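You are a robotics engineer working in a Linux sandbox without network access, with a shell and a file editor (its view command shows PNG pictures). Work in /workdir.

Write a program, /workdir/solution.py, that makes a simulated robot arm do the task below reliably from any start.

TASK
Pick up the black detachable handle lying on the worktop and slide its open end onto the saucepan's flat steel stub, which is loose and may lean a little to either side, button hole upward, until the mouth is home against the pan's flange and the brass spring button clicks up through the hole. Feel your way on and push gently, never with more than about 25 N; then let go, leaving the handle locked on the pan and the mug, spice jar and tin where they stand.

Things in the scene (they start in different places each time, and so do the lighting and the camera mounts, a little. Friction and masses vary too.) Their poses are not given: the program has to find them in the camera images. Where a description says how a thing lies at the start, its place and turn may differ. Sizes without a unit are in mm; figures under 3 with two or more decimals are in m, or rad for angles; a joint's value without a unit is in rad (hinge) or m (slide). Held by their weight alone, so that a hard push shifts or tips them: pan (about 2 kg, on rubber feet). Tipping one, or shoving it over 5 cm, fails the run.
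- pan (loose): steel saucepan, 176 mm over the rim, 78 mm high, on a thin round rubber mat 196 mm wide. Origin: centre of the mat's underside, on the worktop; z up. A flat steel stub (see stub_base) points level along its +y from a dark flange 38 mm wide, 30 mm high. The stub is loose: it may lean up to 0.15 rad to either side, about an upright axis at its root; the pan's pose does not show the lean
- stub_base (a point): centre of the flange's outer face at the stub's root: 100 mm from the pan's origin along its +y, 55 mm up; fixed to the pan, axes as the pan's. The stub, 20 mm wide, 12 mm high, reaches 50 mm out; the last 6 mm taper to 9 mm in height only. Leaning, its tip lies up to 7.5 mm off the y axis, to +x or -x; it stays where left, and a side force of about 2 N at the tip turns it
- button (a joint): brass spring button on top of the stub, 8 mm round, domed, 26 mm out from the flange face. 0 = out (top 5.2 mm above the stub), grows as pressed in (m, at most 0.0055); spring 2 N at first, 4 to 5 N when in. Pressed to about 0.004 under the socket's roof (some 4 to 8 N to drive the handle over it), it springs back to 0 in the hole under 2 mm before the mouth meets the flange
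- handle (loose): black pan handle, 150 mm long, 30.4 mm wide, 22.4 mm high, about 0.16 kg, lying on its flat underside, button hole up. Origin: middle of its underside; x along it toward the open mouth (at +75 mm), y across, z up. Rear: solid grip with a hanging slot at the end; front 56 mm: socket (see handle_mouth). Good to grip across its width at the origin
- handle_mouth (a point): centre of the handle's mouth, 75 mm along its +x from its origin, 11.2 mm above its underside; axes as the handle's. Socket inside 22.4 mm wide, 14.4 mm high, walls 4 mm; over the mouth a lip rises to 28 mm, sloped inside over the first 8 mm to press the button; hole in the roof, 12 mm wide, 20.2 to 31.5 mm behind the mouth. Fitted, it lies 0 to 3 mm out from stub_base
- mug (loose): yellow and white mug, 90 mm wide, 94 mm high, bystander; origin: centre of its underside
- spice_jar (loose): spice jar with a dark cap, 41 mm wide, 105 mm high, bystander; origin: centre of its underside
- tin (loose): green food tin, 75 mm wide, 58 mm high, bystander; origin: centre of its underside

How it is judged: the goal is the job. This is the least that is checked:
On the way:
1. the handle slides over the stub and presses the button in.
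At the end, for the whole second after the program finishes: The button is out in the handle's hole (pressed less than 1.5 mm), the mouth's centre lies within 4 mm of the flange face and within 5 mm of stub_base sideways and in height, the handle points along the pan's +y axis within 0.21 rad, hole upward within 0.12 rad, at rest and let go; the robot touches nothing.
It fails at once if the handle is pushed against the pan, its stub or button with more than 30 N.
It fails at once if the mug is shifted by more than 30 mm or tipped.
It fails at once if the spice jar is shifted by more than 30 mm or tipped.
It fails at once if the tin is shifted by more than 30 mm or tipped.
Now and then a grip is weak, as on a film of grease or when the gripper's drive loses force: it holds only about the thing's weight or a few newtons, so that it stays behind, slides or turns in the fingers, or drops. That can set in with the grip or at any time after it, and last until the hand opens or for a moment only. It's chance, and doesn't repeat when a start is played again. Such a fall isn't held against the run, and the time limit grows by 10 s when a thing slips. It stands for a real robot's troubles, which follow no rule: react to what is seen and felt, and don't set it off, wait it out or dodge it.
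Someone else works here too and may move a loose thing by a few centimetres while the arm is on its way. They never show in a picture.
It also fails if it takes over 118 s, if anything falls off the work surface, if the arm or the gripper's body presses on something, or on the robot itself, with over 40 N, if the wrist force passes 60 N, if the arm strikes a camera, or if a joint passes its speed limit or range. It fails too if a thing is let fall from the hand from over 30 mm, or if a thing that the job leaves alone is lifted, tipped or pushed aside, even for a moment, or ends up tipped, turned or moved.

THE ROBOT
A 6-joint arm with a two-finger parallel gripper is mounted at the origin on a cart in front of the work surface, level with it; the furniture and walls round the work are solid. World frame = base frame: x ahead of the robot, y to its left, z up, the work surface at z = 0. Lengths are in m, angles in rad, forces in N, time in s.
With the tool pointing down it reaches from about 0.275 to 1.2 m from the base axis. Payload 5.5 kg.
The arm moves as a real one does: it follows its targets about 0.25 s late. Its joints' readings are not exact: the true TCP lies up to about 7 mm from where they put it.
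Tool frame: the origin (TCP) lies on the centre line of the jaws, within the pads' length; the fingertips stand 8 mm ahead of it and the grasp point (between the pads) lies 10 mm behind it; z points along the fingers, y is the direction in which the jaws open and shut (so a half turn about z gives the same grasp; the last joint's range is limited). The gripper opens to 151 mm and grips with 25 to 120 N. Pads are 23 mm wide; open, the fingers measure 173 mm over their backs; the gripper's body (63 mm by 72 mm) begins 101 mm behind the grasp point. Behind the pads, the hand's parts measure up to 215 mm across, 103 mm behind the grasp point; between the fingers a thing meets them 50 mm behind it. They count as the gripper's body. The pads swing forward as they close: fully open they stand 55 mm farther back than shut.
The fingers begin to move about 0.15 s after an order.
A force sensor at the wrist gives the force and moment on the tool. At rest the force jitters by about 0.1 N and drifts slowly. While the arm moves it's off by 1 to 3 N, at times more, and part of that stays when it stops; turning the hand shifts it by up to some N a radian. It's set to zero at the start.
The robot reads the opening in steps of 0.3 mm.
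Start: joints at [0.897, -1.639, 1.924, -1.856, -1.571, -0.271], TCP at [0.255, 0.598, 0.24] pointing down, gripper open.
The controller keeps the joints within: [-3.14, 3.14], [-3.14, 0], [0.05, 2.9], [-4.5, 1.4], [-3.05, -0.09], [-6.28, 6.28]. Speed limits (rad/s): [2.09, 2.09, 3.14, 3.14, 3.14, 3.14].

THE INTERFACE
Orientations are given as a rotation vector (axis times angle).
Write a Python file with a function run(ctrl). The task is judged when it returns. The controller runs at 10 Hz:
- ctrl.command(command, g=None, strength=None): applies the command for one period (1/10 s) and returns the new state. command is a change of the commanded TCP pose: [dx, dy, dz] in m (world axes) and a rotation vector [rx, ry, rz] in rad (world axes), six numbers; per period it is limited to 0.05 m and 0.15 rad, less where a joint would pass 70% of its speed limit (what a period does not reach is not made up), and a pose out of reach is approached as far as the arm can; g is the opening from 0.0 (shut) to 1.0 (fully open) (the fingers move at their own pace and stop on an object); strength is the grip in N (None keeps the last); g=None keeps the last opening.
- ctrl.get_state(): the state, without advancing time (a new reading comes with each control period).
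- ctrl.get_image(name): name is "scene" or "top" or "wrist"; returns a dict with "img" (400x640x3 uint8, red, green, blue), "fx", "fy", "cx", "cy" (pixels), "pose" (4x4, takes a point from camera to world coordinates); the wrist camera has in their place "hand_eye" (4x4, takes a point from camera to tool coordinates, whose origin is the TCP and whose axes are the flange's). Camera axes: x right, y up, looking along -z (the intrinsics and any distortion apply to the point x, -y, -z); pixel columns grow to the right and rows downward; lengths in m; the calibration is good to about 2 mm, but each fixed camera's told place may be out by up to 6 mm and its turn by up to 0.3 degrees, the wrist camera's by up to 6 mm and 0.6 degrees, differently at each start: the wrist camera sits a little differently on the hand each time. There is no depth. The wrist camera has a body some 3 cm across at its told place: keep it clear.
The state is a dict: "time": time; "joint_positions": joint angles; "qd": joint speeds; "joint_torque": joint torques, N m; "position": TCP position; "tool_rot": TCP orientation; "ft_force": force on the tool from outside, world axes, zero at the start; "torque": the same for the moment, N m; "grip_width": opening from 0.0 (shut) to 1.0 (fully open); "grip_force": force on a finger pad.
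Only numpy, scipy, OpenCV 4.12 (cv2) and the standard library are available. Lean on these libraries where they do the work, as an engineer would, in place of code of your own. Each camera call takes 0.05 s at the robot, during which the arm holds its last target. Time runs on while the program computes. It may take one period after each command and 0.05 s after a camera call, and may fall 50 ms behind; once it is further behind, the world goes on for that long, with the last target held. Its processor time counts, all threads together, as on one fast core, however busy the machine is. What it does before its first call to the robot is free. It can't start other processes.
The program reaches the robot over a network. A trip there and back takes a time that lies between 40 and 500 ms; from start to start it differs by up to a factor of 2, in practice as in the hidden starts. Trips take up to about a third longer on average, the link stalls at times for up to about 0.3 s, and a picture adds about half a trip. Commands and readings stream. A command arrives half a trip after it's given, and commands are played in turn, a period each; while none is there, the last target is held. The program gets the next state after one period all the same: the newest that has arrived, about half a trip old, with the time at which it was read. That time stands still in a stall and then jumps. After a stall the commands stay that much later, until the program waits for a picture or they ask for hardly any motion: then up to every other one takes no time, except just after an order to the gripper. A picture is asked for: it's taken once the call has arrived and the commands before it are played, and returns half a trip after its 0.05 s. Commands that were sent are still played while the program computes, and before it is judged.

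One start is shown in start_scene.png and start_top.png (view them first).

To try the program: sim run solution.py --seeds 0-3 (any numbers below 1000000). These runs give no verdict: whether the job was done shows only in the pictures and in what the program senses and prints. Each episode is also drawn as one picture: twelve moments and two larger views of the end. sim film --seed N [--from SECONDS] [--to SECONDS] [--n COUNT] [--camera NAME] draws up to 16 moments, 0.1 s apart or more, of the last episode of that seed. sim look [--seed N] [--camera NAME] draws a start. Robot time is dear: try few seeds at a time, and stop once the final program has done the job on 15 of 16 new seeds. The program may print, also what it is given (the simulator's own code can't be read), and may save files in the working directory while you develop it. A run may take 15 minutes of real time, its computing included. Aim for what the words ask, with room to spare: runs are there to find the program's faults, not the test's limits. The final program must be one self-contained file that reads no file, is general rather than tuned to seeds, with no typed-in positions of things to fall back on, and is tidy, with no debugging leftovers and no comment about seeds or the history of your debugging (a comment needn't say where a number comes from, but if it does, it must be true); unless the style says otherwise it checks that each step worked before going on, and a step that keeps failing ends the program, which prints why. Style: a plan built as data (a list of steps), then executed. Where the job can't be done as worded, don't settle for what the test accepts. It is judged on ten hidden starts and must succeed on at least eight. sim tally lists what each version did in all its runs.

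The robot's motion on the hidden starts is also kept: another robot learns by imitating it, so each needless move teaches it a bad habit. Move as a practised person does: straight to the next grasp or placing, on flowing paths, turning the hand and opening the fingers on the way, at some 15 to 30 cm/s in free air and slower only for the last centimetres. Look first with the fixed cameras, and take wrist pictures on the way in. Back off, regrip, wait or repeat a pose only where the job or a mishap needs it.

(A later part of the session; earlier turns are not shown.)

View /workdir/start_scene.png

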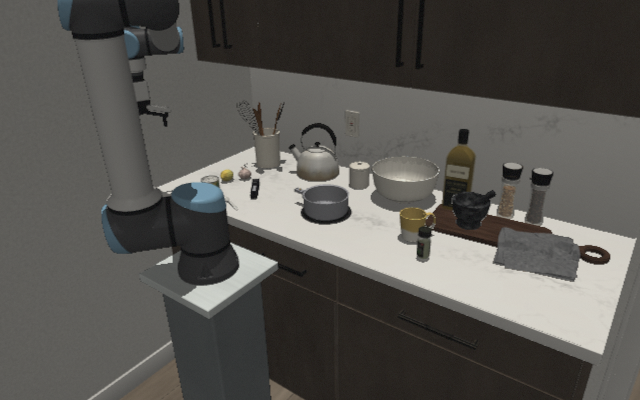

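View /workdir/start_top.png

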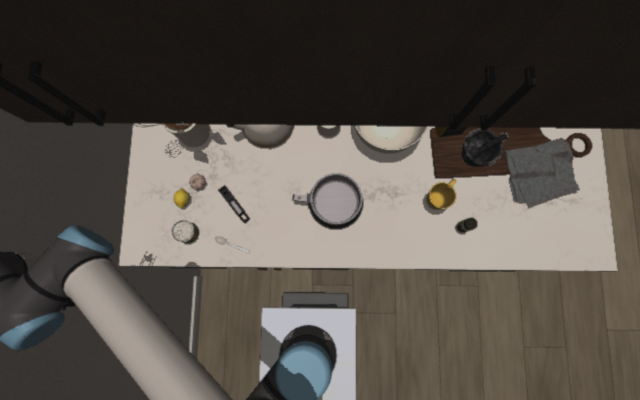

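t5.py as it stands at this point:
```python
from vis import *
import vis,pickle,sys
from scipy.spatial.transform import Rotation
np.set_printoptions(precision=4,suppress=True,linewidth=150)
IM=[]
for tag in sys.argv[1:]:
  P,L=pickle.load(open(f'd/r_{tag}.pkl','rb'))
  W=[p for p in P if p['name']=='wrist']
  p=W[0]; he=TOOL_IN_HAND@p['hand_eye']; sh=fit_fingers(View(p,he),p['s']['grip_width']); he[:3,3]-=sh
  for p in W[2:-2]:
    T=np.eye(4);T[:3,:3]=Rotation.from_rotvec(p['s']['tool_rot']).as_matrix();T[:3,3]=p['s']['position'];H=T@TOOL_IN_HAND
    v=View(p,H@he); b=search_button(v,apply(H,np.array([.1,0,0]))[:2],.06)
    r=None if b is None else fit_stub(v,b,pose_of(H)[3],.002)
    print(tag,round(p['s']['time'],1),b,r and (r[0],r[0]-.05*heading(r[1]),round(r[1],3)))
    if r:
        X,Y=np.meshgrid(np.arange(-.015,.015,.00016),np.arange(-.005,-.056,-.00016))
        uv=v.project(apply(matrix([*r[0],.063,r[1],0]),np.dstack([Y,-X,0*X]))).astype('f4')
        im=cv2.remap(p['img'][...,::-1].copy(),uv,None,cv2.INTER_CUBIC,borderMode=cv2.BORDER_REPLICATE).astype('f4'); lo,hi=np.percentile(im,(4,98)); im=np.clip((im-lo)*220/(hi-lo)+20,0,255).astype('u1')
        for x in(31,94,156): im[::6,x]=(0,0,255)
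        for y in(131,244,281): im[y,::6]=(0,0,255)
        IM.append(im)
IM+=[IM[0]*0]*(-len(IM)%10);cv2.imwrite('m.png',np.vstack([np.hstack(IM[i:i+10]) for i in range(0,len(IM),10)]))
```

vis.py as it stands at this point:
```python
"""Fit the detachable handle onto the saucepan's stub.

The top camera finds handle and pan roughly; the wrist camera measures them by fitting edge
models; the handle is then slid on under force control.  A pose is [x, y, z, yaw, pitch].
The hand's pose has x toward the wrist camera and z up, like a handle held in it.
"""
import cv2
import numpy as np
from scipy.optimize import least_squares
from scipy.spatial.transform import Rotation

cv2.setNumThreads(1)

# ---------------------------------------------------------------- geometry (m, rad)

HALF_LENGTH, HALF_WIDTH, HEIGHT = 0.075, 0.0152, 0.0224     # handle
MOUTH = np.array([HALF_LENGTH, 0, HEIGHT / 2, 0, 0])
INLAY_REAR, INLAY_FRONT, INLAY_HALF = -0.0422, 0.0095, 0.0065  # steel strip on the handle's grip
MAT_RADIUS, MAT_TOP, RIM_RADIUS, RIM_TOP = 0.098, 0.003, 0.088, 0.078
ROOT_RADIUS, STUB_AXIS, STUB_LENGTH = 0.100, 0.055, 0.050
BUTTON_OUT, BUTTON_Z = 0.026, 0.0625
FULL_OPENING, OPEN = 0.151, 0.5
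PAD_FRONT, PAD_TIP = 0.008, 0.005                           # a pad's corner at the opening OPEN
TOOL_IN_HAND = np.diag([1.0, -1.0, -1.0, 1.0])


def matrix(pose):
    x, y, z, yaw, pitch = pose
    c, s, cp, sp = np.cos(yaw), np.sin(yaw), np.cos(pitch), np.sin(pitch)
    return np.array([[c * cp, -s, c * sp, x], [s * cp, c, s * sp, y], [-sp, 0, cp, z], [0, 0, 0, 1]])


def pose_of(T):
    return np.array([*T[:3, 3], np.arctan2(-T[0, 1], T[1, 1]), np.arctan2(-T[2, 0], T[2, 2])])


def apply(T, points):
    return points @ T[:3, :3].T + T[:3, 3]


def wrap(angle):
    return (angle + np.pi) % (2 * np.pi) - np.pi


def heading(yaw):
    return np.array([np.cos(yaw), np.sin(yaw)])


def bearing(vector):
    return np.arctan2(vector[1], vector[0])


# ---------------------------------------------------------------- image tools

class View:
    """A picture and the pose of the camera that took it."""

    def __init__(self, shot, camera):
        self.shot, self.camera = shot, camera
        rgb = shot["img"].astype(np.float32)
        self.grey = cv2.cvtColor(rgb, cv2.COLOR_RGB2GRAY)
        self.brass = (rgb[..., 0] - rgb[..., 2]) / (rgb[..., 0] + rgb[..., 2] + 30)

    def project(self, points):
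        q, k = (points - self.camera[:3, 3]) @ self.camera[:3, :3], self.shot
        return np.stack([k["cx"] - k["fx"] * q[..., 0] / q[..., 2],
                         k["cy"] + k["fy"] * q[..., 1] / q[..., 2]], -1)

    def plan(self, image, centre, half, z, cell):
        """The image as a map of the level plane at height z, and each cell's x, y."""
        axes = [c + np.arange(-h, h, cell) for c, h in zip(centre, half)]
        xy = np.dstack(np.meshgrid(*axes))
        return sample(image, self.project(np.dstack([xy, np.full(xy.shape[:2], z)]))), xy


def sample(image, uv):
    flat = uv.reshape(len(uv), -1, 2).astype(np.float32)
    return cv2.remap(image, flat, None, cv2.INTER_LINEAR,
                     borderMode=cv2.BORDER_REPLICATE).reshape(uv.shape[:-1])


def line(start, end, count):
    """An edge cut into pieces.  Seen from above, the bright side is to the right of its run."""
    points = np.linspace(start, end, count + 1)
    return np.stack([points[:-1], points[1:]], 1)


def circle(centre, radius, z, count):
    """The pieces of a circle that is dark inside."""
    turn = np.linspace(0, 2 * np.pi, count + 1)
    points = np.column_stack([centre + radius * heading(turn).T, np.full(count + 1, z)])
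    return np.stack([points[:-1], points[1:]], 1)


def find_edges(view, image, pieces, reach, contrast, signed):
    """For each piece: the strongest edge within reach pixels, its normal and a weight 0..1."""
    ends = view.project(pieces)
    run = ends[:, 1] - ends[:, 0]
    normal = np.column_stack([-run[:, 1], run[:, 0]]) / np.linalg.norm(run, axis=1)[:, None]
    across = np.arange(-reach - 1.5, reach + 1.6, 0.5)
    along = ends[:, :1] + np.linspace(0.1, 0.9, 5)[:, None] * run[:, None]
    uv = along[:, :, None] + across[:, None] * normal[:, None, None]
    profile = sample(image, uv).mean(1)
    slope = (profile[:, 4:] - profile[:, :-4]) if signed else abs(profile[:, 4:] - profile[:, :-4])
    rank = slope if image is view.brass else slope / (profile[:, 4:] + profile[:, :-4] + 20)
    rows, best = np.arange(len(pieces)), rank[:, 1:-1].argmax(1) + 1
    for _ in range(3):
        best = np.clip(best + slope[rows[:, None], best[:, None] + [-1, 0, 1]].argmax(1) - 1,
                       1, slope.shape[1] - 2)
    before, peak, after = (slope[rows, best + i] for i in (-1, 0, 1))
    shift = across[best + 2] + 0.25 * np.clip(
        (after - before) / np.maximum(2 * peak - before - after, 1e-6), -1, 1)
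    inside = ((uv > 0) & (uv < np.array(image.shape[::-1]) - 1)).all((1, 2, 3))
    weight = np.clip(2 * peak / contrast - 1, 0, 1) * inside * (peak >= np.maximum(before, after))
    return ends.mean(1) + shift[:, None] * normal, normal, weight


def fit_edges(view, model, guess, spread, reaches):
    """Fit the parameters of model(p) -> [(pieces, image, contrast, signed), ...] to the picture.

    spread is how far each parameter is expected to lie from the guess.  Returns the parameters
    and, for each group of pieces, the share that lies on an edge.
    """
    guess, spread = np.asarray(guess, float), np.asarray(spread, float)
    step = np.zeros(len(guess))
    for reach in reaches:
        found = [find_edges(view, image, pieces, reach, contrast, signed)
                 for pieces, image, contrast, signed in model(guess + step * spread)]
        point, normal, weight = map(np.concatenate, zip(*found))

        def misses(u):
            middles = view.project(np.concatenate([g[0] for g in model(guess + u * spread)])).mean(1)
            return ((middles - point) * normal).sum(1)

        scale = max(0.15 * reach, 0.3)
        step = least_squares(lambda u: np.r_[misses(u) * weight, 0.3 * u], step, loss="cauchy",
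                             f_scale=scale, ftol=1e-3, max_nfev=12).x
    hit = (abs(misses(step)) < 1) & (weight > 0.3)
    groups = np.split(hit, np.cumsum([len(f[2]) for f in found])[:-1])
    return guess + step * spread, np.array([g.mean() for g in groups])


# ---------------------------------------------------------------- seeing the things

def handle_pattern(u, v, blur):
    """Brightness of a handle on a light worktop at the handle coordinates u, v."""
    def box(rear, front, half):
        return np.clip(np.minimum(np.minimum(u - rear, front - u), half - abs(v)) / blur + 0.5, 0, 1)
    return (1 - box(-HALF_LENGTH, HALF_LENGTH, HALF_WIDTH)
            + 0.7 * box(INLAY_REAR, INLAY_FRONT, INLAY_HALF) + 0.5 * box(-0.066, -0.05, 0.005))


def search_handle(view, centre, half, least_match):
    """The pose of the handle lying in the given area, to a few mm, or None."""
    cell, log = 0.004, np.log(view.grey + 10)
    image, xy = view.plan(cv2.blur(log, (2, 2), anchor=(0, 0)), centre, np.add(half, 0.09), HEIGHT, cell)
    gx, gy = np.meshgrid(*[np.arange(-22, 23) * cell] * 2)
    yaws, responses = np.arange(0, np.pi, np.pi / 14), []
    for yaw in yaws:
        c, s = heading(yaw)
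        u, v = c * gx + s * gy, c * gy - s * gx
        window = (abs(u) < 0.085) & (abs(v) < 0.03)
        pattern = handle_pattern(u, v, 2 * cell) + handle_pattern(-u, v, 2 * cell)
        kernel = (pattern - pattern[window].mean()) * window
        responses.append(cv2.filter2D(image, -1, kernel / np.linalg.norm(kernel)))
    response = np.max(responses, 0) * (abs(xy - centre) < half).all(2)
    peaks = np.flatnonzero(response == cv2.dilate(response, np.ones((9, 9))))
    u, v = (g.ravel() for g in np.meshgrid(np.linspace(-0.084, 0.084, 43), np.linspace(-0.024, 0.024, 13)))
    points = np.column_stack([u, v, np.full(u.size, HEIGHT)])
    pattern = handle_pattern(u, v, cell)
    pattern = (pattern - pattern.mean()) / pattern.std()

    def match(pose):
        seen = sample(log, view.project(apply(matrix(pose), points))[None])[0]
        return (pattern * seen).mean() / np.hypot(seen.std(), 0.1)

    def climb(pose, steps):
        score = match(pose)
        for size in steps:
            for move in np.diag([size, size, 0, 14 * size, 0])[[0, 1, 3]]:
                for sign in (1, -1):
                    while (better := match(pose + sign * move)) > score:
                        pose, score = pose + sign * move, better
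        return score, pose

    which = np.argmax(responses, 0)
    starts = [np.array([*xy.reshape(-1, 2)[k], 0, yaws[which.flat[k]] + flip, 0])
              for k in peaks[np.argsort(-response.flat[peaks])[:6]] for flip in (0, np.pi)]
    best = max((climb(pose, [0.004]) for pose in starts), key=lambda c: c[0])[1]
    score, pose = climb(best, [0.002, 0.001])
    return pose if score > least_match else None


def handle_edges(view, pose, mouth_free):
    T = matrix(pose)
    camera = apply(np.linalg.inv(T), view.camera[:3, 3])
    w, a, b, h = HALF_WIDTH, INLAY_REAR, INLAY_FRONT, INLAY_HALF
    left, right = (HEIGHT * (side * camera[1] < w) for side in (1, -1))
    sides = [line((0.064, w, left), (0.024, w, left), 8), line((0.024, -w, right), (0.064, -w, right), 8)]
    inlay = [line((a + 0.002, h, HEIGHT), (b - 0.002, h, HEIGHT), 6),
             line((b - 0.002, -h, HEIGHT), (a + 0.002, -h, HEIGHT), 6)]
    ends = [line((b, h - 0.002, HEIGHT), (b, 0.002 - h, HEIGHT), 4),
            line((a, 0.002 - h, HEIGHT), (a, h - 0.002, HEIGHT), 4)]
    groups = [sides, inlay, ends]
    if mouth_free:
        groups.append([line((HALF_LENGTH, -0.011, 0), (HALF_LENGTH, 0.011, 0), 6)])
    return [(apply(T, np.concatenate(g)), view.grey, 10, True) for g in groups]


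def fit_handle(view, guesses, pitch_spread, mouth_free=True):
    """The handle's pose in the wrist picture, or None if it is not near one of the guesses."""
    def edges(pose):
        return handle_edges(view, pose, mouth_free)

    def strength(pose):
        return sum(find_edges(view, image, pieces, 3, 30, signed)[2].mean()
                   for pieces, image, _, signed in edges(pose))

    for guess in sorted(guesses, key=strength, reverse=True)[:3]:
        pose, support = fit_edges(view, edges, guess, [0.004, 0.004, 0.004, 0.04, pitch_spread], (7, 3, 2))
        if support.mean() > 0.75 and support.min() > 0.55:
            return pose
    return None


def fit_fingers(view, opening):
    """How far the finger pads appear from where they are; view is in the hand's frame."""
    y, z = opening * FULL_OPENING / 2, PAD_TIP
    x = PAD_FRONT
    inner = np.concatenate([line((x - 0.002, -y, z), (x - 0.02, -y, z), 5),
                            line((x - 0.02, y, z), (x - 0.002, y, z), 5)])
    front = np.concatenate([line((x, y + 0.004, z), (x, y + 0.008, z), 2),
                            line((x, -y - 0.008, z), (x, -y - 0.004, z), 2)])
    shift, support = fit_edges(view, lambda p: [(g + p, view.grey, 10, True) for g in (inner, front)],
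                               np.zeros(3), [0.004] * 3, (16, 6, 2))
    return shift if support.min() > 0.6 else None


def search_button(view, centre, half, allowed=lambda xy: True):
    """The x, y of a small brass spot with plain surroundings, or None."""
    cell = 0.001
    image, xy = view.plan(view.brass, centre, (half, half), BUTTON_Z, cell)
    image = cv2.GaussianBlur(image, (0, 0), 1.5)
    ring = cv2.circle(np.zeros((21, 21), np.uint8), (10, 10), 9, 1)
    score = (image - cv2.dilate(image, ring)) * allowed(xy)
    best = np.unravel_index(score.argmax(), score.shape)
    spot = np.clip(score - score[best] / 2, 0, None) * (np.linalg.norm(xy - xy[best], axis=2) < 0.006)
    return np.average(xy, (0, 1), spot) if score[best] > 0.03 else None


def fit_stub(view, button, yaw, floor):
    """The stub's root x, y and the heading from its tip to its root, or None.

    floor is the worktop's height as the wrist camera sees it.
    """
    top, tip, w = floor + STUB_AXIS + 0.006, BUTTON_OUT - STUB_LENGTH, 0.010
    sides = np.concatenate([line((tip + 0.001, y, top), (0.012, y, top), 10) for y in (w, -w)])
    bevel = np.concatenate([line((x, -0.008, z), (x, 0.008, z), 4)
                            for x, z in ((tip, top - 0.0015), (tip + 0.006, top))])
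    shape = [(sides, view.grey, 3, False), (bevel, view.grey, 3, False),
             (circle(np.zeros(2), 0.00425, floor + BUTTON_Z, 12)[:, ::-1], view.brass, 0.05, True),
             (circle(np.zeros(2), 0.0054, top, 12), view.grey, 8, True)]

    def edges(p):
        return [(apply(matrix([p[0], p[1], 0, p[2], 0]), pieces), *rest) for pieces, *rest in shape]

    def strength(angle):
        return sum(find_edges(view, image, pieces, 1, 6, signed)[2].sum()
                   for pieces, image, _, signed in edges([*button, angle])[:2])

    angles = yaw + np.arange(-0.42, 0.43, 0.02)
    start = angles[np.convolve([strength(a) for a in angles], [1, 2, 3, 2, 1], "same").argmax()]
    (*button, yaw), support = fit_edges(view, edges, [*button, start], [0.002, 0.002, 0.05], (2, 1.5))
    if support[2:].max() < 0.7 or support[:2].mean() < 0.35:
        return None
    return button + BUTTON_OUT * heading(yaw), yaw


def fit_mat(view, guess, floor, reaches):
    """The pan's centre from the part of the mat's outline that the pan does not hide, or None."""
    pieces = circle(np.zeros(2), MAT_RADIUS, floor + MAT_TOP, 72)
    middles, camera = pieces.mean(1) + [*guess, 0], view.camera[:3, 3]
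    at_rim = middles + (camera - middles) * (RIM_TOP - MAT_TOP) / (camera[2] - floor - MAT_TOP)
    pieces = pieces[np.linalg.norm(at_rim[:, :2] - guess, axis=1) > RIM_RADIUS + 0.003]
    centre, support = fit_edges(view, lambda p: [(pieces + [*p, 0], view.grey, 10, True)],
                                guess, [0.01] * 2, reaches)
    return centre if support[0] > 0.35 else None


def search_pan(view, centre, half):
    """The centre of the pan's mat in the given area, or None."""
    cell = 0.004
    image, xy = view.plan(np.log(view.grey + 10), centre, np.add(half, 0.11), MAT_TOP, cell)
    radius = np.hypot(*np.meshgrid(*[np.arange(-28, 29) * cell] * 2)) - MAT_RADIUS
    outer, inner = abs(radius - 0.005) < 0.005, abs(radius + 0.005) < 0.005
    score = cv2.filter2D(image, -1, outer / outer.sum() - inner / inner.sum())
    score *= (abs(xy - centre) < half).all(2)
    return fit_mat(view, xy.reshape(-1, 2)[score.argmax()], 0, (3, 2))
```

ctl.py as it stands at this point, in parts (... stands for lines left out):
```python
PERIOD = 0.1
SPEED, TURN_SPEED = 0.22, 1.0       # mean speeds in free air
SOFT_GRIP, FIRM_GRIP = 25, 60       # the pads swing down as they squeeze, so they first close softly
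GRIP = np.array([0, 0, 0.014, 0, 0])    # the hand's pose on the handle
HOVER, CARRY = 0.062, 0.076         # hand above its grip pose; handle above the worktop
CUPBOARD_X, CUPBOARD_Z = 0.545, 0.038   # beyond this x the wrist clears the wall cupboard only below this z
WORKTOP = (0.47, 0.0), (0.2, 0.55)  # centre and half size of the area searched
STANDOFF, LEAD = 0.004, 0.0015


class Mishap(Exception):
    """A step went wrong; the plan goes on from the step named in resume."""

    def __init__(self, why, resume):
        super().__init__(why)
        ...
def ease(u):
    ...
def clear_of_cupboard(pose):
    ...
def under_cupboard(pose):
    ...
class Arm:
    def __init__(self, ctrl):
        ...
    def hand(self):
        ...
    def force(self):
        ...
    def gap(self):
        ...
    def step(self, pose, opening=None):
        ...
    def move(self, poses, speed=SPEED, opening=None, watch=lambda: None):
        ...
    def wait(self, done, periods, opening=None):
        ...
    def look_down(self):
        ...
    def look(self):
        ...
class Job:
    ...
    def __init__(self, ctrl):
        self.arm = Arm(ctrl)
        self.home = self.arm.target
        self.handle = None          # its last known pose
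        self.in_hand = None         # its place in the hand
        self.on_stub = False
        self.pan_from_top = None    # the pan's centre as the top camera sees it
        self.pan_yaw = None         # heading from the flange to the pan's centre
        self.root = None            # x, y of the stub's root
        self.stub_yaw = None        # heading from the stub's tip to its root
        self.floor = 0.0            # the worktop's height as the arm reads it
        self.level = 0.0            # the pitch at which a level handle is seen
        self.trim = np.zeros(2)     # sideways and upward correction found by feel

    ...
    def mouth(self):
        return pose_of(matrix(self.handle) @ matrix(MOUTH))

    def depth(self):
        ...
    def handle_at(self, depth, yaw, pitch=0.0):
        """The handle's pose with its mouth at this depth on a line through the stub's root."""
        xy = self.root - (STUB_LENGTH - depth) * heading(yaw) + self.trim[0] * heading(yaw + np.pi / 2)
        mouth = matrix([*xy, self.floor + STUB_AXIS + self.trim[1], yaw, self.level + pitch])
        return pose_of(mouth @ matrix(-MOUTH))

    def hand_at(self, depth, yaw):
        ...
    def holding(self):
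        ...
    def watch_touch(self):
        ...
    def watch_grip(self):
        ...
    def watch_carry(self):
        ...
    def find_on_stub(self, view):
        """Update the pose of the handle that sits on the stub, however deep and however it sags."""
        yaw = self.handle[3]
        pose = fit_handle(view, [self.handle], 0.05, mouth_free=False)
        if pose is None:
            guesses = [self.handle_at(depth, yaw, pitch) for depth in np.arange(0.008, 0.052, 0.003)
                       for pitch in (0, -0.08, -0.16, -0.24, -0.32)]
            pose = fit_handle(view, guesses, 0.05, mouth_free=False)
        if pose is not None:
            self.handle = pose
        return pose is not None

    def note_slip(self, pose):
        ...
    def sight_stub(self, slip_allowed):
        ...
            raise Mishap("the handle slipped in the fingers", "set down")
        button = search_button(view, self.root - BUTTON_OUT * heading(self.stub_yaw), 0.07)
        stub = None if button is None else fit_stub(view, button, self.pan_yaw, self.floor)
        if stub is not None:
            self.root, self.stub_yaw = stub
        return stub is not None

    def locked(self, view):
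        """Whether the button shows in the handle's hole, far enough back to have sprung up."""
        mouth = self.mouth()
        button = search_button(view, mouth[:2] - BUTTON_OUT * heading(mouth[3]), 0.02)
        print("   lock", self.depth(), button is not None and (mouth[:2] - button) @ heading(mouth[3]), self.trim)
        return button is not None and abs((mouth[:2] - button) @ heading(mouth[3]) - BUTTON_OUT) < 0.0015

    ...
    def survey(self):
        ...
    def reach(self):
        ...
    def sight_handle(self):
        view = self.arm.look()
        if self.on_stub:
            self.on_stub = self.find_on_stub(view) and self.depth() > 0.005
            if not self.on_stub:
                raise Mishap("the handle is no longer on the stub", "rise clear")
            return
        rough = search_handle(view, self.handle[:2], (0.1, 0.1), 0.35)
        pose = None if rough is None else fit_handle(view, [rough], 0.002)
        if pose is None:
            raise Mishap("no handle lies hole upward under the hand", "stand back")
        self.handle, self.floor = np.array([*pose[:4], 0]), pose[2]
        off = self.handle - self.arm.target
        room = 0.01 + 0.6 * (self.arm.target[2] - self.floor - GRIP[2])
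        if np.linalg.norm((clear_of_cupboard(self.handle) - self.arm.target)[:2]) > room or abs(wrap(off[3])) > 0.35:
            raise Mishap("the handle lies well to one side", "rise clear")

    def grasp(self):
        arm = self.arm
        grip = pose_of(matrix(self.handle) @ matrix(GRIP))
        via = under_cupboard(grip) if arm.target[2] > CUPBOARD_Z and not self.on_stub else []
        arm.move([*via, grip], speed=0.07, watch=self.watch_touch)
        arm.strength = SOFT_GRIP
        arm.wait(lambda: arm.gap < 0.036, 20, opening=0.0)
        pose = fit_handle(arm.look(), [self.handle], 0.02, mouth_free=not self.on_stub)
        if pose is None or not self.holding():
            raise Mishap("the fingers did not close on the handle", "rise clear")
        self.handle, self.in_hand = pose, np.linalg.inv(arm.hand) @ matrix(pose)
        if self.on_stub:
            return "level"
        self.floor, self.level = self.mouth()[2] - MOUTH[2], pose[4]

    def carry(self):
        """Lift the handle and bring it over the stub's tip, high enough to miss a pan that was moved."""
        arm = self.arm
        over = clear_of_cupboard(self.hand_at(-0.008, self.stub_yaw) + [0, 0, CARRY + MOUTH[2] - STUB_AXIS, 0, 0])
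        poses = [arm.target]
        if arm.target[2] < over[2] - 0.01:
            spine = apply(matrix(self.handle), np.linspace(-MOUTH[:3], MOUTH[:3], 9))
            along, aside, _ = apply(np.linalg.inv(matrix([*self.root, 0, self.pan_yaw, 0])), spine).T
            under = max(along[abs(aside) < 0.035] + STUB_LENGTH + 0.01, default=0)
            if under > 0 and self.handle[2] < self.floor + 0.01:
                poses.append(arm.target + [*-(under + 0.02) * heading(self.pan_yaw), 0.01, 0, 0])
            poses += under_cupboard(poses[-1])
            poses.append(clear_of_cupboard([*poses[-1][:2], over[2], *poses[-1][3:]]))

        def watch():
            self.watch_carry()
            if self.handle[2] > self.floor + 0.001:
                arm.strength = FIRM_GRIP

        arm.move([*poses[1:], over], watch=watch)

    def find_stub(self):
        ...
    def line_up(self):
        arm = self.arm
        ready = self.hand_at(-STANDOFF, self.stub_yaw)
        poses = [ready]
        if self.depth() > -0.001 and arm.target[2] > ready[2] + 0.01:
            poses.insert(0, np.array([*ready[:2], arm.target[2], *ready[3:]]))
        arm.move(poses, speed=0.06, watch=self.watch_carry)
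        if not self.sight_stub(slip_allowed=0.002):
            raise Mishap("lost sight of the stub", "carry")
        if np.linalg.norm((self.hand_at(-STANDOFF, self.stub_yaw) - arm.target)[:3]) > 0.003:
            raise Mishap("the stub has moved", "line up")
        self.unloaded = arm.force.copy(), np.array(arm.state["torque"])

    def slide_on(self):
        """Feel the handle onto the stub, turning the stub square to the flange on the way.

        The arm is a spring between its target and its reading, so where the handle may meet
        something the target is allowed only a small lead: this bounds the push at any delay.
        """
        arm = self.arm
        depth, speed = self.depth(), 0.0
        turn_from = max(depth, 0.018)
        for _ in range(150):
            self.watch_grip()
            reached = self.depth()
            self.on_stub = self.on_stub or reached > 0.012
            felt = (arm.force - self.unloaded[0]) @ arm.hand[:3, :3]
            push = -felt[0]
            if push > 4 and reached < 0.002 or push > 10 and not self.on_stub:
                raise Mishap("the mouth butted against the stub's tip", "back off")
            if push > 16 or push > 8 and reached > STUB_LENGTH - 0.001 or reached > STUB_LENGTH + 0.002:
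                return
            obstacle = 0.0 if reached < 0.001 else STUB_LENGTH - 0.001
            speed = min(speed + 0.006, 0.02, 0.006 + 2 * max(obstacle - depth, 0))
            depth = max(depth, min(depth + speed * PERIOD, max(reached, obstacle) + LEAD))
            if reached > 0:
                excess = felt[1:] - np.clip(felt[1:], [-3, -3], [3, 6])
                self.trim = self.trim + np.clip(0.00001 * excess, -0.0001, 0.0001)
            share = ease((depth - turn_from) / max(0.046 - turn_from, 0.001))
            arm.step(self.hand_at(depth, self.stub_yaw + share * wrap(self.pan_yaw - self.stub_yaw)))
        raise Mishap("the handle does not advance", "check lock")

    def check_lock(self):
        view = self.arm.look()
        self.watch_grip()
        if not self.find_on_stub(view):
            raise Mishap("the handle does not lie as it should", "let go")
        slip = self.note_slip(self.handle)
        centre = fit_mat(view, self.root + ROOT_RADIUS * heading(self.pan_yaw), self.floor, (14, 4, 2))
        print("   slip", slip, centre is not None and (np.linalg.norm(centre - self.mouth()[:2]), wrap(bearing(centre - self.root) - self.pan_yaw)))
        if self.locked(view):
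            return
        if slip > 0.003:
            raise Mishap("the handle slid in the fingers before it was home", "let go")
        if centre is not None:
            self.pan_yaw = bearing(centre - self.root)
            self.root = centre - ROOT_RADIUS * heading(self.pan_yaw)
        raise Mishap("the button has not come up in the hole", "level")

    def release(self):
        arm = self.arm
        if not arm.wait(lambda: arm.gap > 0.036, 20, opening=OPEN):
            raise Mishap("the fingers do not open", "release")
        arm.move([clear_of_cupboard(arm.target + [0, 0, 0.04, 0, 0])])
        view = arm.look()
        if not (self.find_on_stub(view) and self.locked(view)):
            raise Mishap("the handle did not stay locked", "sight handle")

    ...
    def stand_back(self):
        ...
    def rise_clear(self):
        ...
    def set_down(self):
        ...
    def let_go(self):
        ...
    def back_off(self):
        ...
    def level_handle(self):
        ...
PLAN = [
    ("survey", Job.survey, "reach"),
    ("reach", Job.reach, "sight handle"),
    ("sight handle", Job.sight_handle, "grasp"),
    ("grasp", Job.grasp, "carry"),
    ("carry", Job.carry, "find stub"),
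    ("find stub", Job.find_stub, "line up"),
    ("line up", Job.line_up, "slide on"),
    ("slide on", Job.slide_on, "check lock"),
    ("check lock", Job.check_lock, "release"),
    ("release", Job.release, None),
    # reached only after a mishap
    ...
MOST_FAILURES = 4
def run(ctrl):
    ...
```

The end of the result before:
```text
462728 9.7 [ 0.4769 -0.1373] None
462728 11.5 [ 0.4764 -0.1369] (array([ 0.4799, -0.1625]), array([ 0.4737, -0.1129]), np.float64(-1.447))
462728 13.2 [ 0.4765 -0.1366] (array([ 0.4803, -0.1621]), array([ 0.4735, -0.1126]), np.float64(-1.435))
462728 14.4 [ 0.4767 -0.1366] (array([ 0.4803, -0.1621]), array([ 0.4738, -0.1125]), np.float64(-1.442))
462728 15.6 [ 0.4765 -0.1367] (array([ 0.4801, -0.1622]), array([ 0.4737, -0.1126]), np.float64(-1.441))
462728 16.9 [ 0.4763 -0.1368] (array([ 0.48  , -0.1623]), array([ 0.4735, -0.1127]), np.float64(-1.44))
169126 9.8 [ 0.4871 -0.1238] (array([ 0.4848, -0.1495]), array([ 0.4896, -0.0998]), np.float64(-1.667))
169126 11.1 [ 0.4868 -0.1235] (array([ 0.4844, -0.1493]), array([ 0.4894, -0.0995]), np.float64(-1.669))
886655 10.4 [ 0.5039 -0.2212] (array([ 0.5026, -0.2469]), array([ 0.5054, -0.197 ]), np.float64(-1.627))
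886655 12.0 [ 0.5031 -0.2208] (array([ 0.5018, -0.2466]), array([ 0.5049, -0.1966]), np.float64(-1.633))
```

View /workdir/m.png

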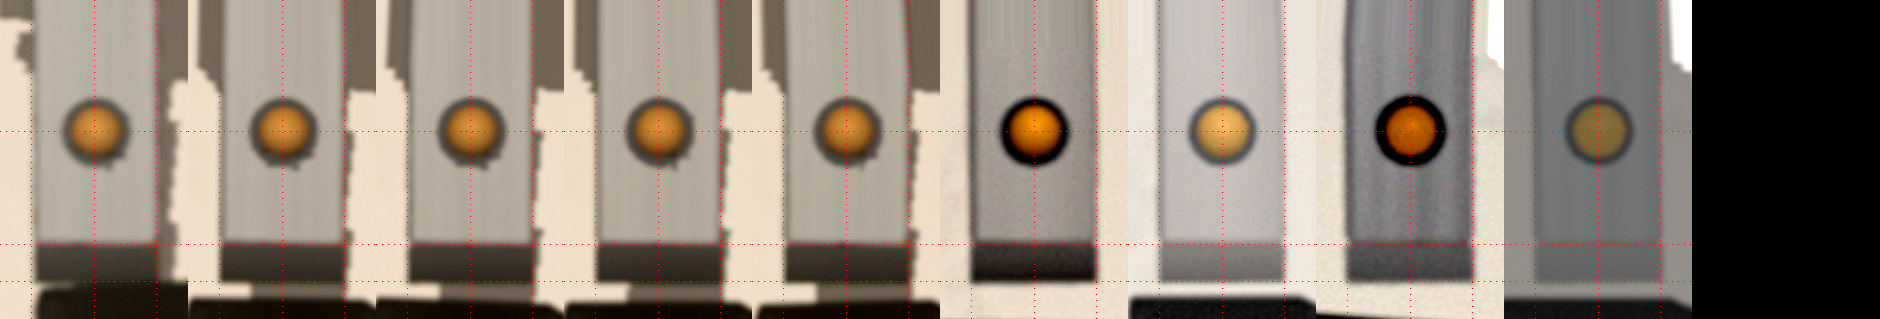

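```bash
cd /workdir; cat > t6.py <<'E'
from vis import *
import vis,pickle,sys,time
from scipy.spatial.transform import Rotation
np.set_printoptions(precision=3,suppress=True,linewidth=150)
rng=np.random.default_rng(0)
for tag in sys.argv[1:]:
  P,L=pickle.load(open(f'd/r_{tag}.pkl','rb'))
  W=[p for p in P if p['name']=='wrist']
  p=W[0]; he=TOOL_IN_HAND@p['hand_eye']; sh=fit_fingers(View(p,he),p['s']['grip_width']); he[:3,3]-=sh
  for p in W[2:-2]:
    T=np.eye(4);T[:3,:3]=Rotation.from_rotvec(p['s']['tool_rot']).as_matrix();T[:3,3]=p['s']['position'];H=T@TOOL_IN_HAND
    v=View(p,H@he); o=[];t=time.time()
    for k in range(8):
        b=search_button(v,apply(H,np.array([.1,0,0]))[:2]+rng.normal(0,.003,2),.06)
        r=None if b is None else fit_stub(v,b,pose_of(H)[3]+rng.uniform(-.1,.1),.002+rng.normal(0,.001))
        o.append(r[1] if r else np.nan)
    print(tag,round(p['s']['time'],1),np.array(o),pose_of(H)[3].round(3),round((time.time()-t)/8,3))
E
python3 t6.py 462728 169126 886655
```

```text
462728 9.7 [nan nan nan nan nan nan nan nan] -1.4 0.044
462728 11.5 [-1.446 -1.432 -1.445 -1.434 -1.449 -1.445 -1.448 -1.448] -1.399 0.038
462728 13.2 [-1.433 -1.433 -1.433 -1.435 -1.478 -1.435 -1.431 -1.438] -1.447 0.044
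462728 14.4 [-1.449 -1.439 -1.451 -1.441 -1.442 -1.44  -1.439 -1.468] -1.481 0.038
462728 15.6 [-1.466 -1.451 -1.449 -1.464 -1.44  -1.436 -1.466 -1.446] -1.442 0.039
462728 16.9 [-1.471 -1.44  -1.436 -1.439 -1.435 -1.486 -1.437 -1.442] -1.413 0.041
169126 9.8 [-1.667 -1.667 -1.667 -1.667 -1.667 -1.667 -1.667 -1.665] -1.678 0.05
169126 11.1 [-1.67  -1.67  -1.67  -1.67  -1.67  -1.67  -1.669 -1.669] -1.667 0.049
886655 10.4 [-1.634 -1.627 -1.628 -1.637 -1.627 -1.627 -1.633 -1.628] -1.702 0.048
886655 12.0 [-1.623 -1.623 -1.626 -1.624 -1.637 -1.624 -1.643 -1.639] -1.634 0.047
```

```bash
cd /workdir; python3 - <<'E'
s=open('vis.py').read()
s=s.replace("(0.012, y, top), 10)","(0.012, y, top), 5)").replace("line((x, -0.008, z), (x, 0.008, z), 4)","line((x, -0.0085, z), (x, 0.0085, z), 14)")
s=s.replace("[0.002, 0.002, 0.05], (2, 1.5))","[0.002, 0.002, 0.05], (4, 2, 1.5, 1.5))")
s=s.replace("""    def strength(angle):
        return sum(find_edges(view, image, pieces, 1, 6, signed)[2].sum()""","""    def strength(angle):
        return sum(find_edges(view, image, pieces, 1, 6, signed)[2].mean()""")
s=s.replace("borderMode=cv2.BORDER_REPLICATE).reshape","borderMode=cv2.BORDER_CONSTANT, borderValue=float(cv2.mean(image[::8, ::8])[0])).reshape")
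open('vis.py','w').write(s)
E
python3 t6.py 462728 169126 886655
sed -i 's/(4, 2, 1.5, 1.5))/(2, 1.5, 1.5))/' vis.py;python3 t6.py 462728 169126 886655
```

```text
462728 9.7 [nan nan nan nan nan nan nan nan] -1.4 0.075
462728 11.5 [-1.456 -1.427 -1.453 -1.425 -1.457 -1.454 -1.457 -1.457] -1.399 0.078
462728 13.2 [-1.439 -1.441 -1.441 -1.44  -1.464 -1.441 -1.438 -1.465] -1.447 0.065
462728 14.4 [-1.463 -1.455 -1.462 -1.458 -1.459 -1.459 -1.454 -1.462] -1.481 0.055
462728 15.6 [-1.452 -1.455 -1.458 -1.462 -1.458 -1.46  -1.458 -1.462] -1.442 0.054
462728 16.9 [-1.465 -1.465 -1.465 -1.464 -1.463 -1.464 -1.439 -1.465] -1.413 0.054
169126 9.8 [-1.669 -1.671 -1.672 -1.669 -1.664 -1.667 -1.67  -1.665] -1.678 0.048
169126 11.1 [-1.67  -1.668 -1.67  -1.668 -1.67  -1.67  -1.666 -1.669] -1.667 0.052
886655 10.4 [-1.623 -1.623 -1.623 -1.638 -1.641 -1.622 -1.623 -1.623] -1.702 0.056
886655 12.0 [-1.622 -1.622 -1.622 -1.622 -1.622 -1.622 -1.644 -1.622] -1.634 0.051
462728 9.7 [nan nan nan nan nan nan nan nan] -1.4 0.054
462728 11.5 [-1.455 -1.452 -1.455 -1.451 -1.457 -1.455 -1.456 -1.455] -1.399 0.06
462728 13.2 [-1.438 -1.458 -1.46  -1.439 -1.464 -1.46  -1.438 -1.464] -1.447 0.067
462728 14.4 [-1.459 -1.455 -1.462 -1.459 -1.462 -1.456 -1.454 -1.462] -1.481 0.065
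462728 15.6 [-1.465 -1.452 -1.459 -1.462 -1.458 -1.458 -1.457 -1.463] -1.442 0.048
462728 16.9 [-1.463 -1.465 -1.441 -1.465 -1.466 -1.464 -1.465 -1.465] -1.413 0.062
169126 9.8 [-1.669 -1.672 -1.67  -1.669 -1.664 -1.666 -1.669 -1.664] -1.678 0.045
169126 11.1 [-1.67  -1.668 -1.67  -1.668 -1.67  -1.67  -1.679 -1.668] -1.667 0.047
886655 10.4 [-1.623 -1.623 -1.623 -1.638 -1.645 -1.622 -1.623 -1.623] -1.702 0.044
886655 12.0 [-1.622 -1.622 -1.622 -1.622 -1.622 -1.622 -1.624 -1.622] -1.634 0.045
```

```bash
cd /workdir; python3 - <<'E'
s=open('vis.py').read()
a=s.index("        scale = max(0.15"); b=s.index("    hit = (abs")
s=s[:a]+'''        miss = misses(step)
        slopes = approx_fprime(step, misses, 1e-3)
        change = np.zeros(len(step))
        for scale in np.geomspace(reach, max(0.1 * reach, 0.3), 10):
            trust = weight / (1 + ((miss + slopes @ change) / scale) ** 2)
            change = -np.linalg.solve(slopes.T * trust @ slopes + 0.1 * np.eye(len(step)),
                                      slopes.T * trust @ miss + 0.1 * step)
        step = step + change
'''+s[b:]
s=s.replace("import least_squares","import approx_fprime")
open('vis.py','w').write(s)
E
python3 t6.py 462728 169126 886655; python3 t5.py 462728 169126 886655
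```

View /workdir/m.png

```text
462728 9.7 [nan nan nan nan nan nan nan nan] -1.4 0.036
462728 11.5 [-1.451 -1.449 -1.451 -1.448 -1.456 -1.453 -1.454 -1.453] -1.399 0.037
462728 13.2 [-1.436 -1.443 -1.445 -1.436 -1.45  -1.434 -1.434 -1.451] -1.447 0.058
462728 14.4 [-1.456 -1.45  -1.464 -1.456 -1.454 -1.458 -1.448 -1.455] -1.481 0.057
462728 15.6 [-1.457 -1.445 -1.444 -1.445 -1.456 -1.444 -1.456 -1.447] -1.442 0.044
462728 16.9 [-1.456 -1.456 -1.45  -1.453 -1.449 -1.456 -1.452 -1.459] -1.413 0.039
169126 9.8 [-1.669 -1.669 -1.669 -1.668 -1.666 -1.667 -1.669 -1.671] -1.678 0.046
169126 11.1 [-1.671 -1.67  -1.671 -1.669 -1.671 -1.67  -1.67  -1.67 ] -1.667 0.043
886655 10.4 [-1.628 -1.633 -1.626 -1.631 -1.635 -1.633 -1.632 -1.629] -1.702 0.042
886655 12.0 [-1.623 -1.623 -1.622 -1.623 -1.625 -1.623 -1.63  -1.626] -1.634 0.041
462728 9.7 [ 0.4769 -0.1369] None
462728 11.5 [ 0.4764 -0.1367] (array([ 0.4796, -0.1623]), array([ 0.4738, -0.1127]), np.float64(-1.453))
462728 13.2 [ 0.4765 -0.1364] (array([ 0.48  , -0.1618]), array([ 0.4735, -0.1122]), np.float64(-1.441))
462728 14.4 [ 0.4766 -0.1364] (array([ 0.4797, -0.1618]), array([ 0.4739, -0.1122]), np.float64(-1.455))
462728 15.6 [ 0.4765 -0.1365] (array([ 0.4798, -0.1621]), array([ 0.4737, -0.1125]), np.float64(-1.448))
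462728 16.9 [ 0.4763 -0.1366] (array([ 0.4795, -0.1621]), array([ 0.4736, -0.1124]), np.float64(-1.453))
169126 9.8 [ 0.4871 -0.1238] (array([ 0.4847, -0.1495]), array([ 0.4896, -0.0998]), np.float64(-1.668))
169126 11.1 [ 0.4868 -0.1235] (array([ 0.4844, -0.1493]), array([ 0.4894, -0.0995]), np.float64(-1.67))
886655 10.4 [ 0.504 -0.221] (array([ 0.5026, -0.2468]), array([ 0.5056, -0.1968]), np.float64(-1.63))
886655 12.0 [ 0.5032 -0.2206] (array([ 0.502 , -0.2464]), array([ 0.5047, -0.1964]), np.float64(-1.625))
```

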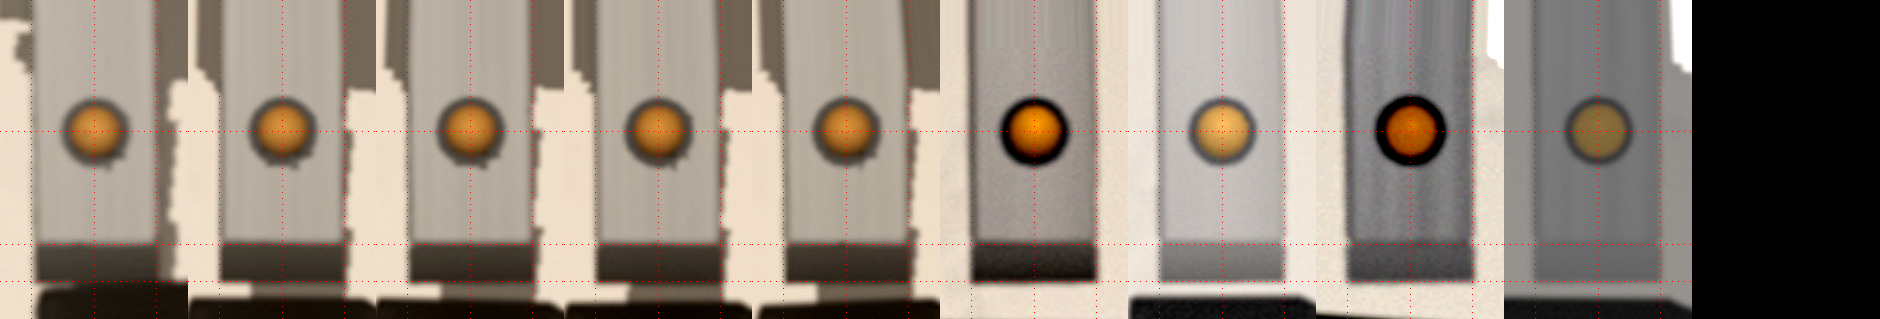

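```bash
cd /workdir; python3 - <<'E'
s=open('vis.py').read()
s=s.replace("if support[2:].max() < 0.7 or support[:2].mean() < 0.35:","if support[2:].max() < 0.4 or support[:2].mean() < 0.35:")
a=s.index("def fit_handle"); b=s.index("def fit_fingers")
s=s[:a]+'''def fit_handle(view, guesses, pitch_spread, on_stub=False):
    """The handle's pose in the wrist picture, or None if it is not near one of the guesses.

    On the stub the mouth's edge may be hidden, but its height is known.
    """
    def edges(mouth):
        return handle_edges(view, matrix(mouth) @ matrix(-MOUTH), not on_stub)

    def strength(mouth):
        return sum(find_edges(view, image, pieces, 3, 30, signed)[2].mean()
                   for pieces, image, _, signed in edges(mouth))

    spread = [0.004, 0.004, 0.0002 if on_stub else 0.004, 0.04, pitch_spread]
    for guess in sorted((compose(pose, MOUTH) for pose in guesses), key=strength, reverse=True)[:3]:
        mouth, support = fit_edges(view, edges, guess, spread, (7, 3, 2))
        if support.mean() > 0.75 and support.min() > 0.55:
            return compose(mouth, -MOUTH)
    return None


'''+s[b:]
s=s.replace("def handle_edges(view, pose, mouth_free):\n    T = matrix(pose)\n","def handle_edges(view, T, mouth_free):\n")
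s=s.replace("def apply(T","def compose(pose, relative):\n    return pose_of(matrix(pose) @ matrix(relative))\n\n\ndef apply(T")
open('vis.py','w').write(s)
s=open('ctl.py').read()
s=s.replace("pose_of(matrix(self.handle) @ matrix(MOUTH))","compose(self.handle, MOUTH)").replace("pose_of(matrix(self.handle) @ matrix(GRIP))","compose(self.handle, GRIP)")
s=s.replace("""        mouth = matrix([*xy, self.floor + STUB_AXIS + self.trim[1], yaw, self.level + pitch])
        return pose_of(mouth @ matrix(-MOUTH))""","""        return compose([*xy, self.floor + STUB_AXIS + self.trim[1], yaw, self.level + pitch], -MOUTH)""")
s=s.replace("mouth_free=False","on_stub=True").replace("mouth_free=not self.on_stub","self.on_stub")
s=s.replace("0.004, 0.0015\n","0.004, 0.0013\n")
s=s.replace("push > 8 and reached > STUB_LENGTH - 0.001 or","push > 7 and reached > STUB_LENGTH - 0.003 or")
s=s.replace("obstacle = 0.0 if reached < 0.001 else STUB_LENGTH - 0.001","obstacle = -0.0003 if reached < 0.0007 else STUB_LENGTH - 0.0014")
s=s.replace("self.hand_at(-0.008,","self.hand_at(-0.007,")
s=s.replace("if np.linalg.norm((self.hand_at(-STANDOFF, self.stub_yaw) - arm.target)[:3]) > 0.003:",
"off = self.handle_at(-STANDOFF, self.stub_yaw) - self.handle\n        if np.linalg.norm(compose(self.handle + off, MOUTH)[:3] - self.mouth()[:3]) > 0.0025 or abs(wrap(off[3])) > 0.05:")
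s=s.replace("def locked(self, view):","def locked(self, view, play):").replace("- BUTTON_OUT) < 0.0015","- BUTTON_OUT) < play").replace("if self.locked(view):","if self.locked(view, 0.0015):").replace("and self.locked(view))","and self.locked(view, 0.003))")
open('ctl.py','w').write(s)
E
cat vis.py ctl.py wrap.py > dev.py; sim run dev.py --seeds 3-8
```

```text
seed 3: ran (27.62 s, 0.53 s of it while the program computed)
  peaks (forces smoothed over 0.04 s; joint_speed as a share of its limit): {'wrist_N': 10.87, 'joint_speed': 0.54}; upsets: ['handle was moved 25 mm at 2.2 s']
  printed:
    3.7 s, sight handle: no handle lies hole upward under the hand
       sight handle 9.5 [ 0.4675  0.2538 -0.0006  2.1199  0.    ] [ 0.4652 -0.1078] [-1.5388 -1.5388 -0.0006] [ 0.0037 -0.0009  0.0018]
       grasp 12.1 [0.4673 0.2554 0.0015 2.12   0.002 ] [ 0.4652 -0.1078] [-1.5388 -1.5388  0.0014] 
       find stub 16.1 [ 0.0021 -0.0004 -0.0121  0.0014 -0.0088] [ 0.464 -0.1  ] [-1.6389 -1.513   0.0014] 
       line up 17.9 [ 0.0019 -0.0004 -0.0123  0.0002 -0.007 ] [ 0.4641 -0.0997] [-1.6439 -1.513   0.0014] 
       slide on 23.1 [ 0.0019 -0.0004 -0.0123  0.0002 -0.007 ] [ 0.4641 -0.0997] [-1.6439 -1.513   0.0014] 
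       slip 0.0002339334152113209 (np.float64(0.10129889399250121), np.float64(-0.004923746549188479))
       lock 0.04998321525716924 0.026398796263510802 [0. 0.]
       lock 0.048348226340222684 0.02506674929864562 [0. 0.]
    The handle is locked on the pan.
    tag 240186
seed 4: ran (21.59 s, 0.28 s of it while the program computed)
  peaks (forces smoothed over 0.04 s; joint_speed as a share of its limit): {'wrist_N': 12.38, 'joint_speed': 0.36}
  printed:
       sight handle 4.8 [ 0.4778  0.324   0.001  -1.9629  0.    ] [ 0.4659 -0.1173] [-1.6773 -1.6773  0.001 ] [ 0.0042 -0.0009 -0.0051]
       grasp 7.5 [ 0.478   0.3242  0.002  -1.9581 -0.0022] [ 0.4659 -0.1173] [-1.6773 -1.6773  0.0022] 
       find stub 10.2 [ 0.0001 -0.0003 -0.0141  0.0063 -0.0082] [ 0.4766 -0.1184] [-1.6601 -1.6817  0.0022] 
       line up 11.8 [-0.0003 -0.0004 -0.0147  0.0056 -0.0011] [ 0.4762 -0.1162] [-1.6727 -1.6817  0.0022] 
       slide on 16.9 [-0.0003 -0.0004 -0.0147  0.0056 -0.0011] [ 0.4762 -0.1162] [-1.6727 -1.6817  0.0022] 
       slip 0.00025664458417596134 (np.float64(0.10160232318308146), np.float64(-0.001864275742080146))
       lock 0.04957098425836396 0.02588530239746548 [0. 0.]
       lock 0.04826707160709111 0.024849697808543215 [0. 0.]
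    The handle is locked on the pan.
    tag 295805
seed 5: ran (20.98 s, 0.35 s of it while the program computed)
  peaks (forces smoothed over 0.04 s; joint_speed as a share of its limit): {'wrist_N': 9.23, 'joint_speed': 0.37}
  printed:
       sight handle 3.5 [ 0.5691  0.2465 -0.0002  1.3154  0.    ] [ 0.5116 -0.1501] [-1.6416 -1.6416 -0.0002] [ 0.0076 -0.0026 -0.0026]
       grasp 5.9 [ 0.5701  0.2475  0.0012  1.3153 -0.0021] [ 0.5116 -0.1501] [-1.6416 -1.6416  0.0013] 
       find stub 10.3 [ 0.0011 -0.0004 -0.0137  0.001  -0.0071] [ 0.511  -0.1479] [-1.7751 -1.6069  0.0013] 
       line up 11.7 [ 0.0012 -0.0003 -0.0136  0.0012 -0.007 ] [ 0.5123 -0.1474] [-1.7726 -1.6069  0.0013] 
       slide on 16.8 [ 0.0012 -0.0003 -0.0136  0.0012 -0.007 ] [ 0.5123 -0.1474] [-1.7726 -1.6069  0.0013] 
       slip 0.000161737522883667 (np.float64(0.1016564951209863), np.float64(-0.020341965440274556))
       lock 0.05010173828704803 0.025951131758601014 [0. 0.]
       lock 0.04871417364262944 0.024661913671200256 [0. 0.]
    The handle is locked on the pan.
    tag 266247
seed 6: ran (19.04 s, 0.36 s of it while the program computed)
  peaks (forces smoothed over 0.04 s; joint_speed as a share of its limit): {'wrist_N': 14.88, 'joint_speed': 0.6}
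  printed:
       sight handle 4.0 [ 0.494   0.2186  0.0002 -2.475   0.    ] [ 0.4873 -0.0576] [-1.5597 -1.5597  0.0002] [ 0.0035 -0.0025  0.0043]
       grasp 6.4 [ 0.4941  0.2189  0.0014 -2.4739  0.0035] [ 0.4873 -0.0576] [-1.5597 -1.5597  0.0012] 
       find stub 8.6 [ 0.0002 -0.0005 -0.0138  0.0001  0.0077] [ 0.4926 -0.0537] [-1.4458 -1.5893  0.0012] 
       line up 10.0 [ 0.0003 -0.0005 -0.0137  0.      0.0051] [ 0.4913 -0.0527] [-1.453  -1.5893  0.0012] 
       slide on 14.8 [ 0.0003 -0.0005 -0.0137  0.      0.0051] [ 0.4913 -0.0527] [-1.453  -1.5893  0.0012] 
       slip 0.0002219644584247297 (np.float64(0.10107887003605717), np.float64(0.010549822945318255))
       lock 0.04965567568432439 0.026220024015484643 [0. 0.]
       lock 0.04844130160014746 0.025138782112969767 [0. 0.]
    The handle is locked on the pan.
    tag 338735
seed 7: ran (19.28 s, 0.22 s of it while the program computed)
  peaks (forces smoothed over 0.04 s; joint_speed as a share of its limit): {'wrist_N': 12.26, 'joint_speed': 0.35}
  printed:
       sight handle 3.6 [ 0.517   0.2197  0.0007 -0.281   0.    ] [ 0.5255 -0.0659] [-1.6427 -1.6427  0.0007] [0.0029 0.0004 0.0011]
       grasp 6.0 [ 0.5176  0.2195  0.002  -0.2708 -0.0068] [ 0.5255 -0.0659] [-1.6427 -1.6427  0.0025] 
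       find stub 8.6 [-0.0001 -0.0002 -0.0139  0.0103 -0.0063] [ 0.5239 -0.0641] [-1.7165 -1.6235  0.0025] 
       line up 10.1 [-0.0001 -0.0002 -0.0141  0.0112 -0.0096] [ 0.5255 -0.0635] [-1.706  -1.6235  0.0025] 
       slide on 15.1 [-0.0001 -0.0002 -0.0141  0.0112 -0.0096] [ 0.5255 -0.0635] [-1.706  -1.6235  0.0025] 
       slip 5.9692212087624187e-05 (np.float64(0.10096774995886688), np.float64(-0.014859407565657179))
       lock 0.050156105386852105 0.026292328890459286 [0. 0.]
       lock 0.04857793642611663 0.02500402353654074 [0. 0.]
    The handle is locked on the pan.
    tag 539693
seed 8: ran (18.65 s, 0.29 s of it while the program computed)
  peaks (forces smoothed over 0.04 s; joint_speed as a share of its limit): {'wrist_N': 12.3, 'joint_speed': 0.6}; upsets: ['handle was moved 16 mm at 2.7 s']
  printed:
       sight handle 4.2 [ 0.4632  0.2136 -0.0009 -2.1963  0.    ] [ 0.4402 -0.153 ] [-1.4196 -1.4196 -0.0009] [0.0021 0.0006 0.0018]
       grasp 6.6 [ 0.4633  0.2135  0.0008 -2.1969  0.001 ] [ 0.4402 -0.153 ] [-1.4196 -1.4196  0.0007] 
       find stub 8.8 [ 0.0003 -0.0003 -0.0131 -0.0015  0.0086] [ 0.4434 -0.1495] [-1.3473 -1.4383  0.0007] 
       line up 10.1 [ 0.0001 -0.0003 -0.0135 -0.0016  0.0103] [ 0.4431 -0.1477] [-1.3455 -1.4383  0.0007] 
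       slide on 14.7 [ 0.0001 -0.0003 -0.0135 -0.0016  0.0103] [ 0.4431 -0.1477] [-1.3455 -1.4383  0.0007] 
       slip 0.00032077176151283193 (np.float64(0.10175430819041456), np.float64(-0.005266706171256352))
       lock 0.04912000829388145 0.02577663238689548 [0. 0.]
       lock 0.04766499180390277 0.02458865871222075 [0. 0.]
    The handle is locked on the pan.
    tag 274763
seed 3 drawn, picture: /workdir/pics/film_17_3.png
seed 4 drawn, picture: /workdir/pics/film_17_4.png
seed 5 drawn, picture: /workdir/pics/film_17_5.png
seed 6 drawn, picture: /workdir/pics/film_17_6.png
seed 7 drawn, picture: /workdir/pics/film_17_7.png
seed 8 drawn, picture: /workdir/pics/film_17_8.png
6 run
```

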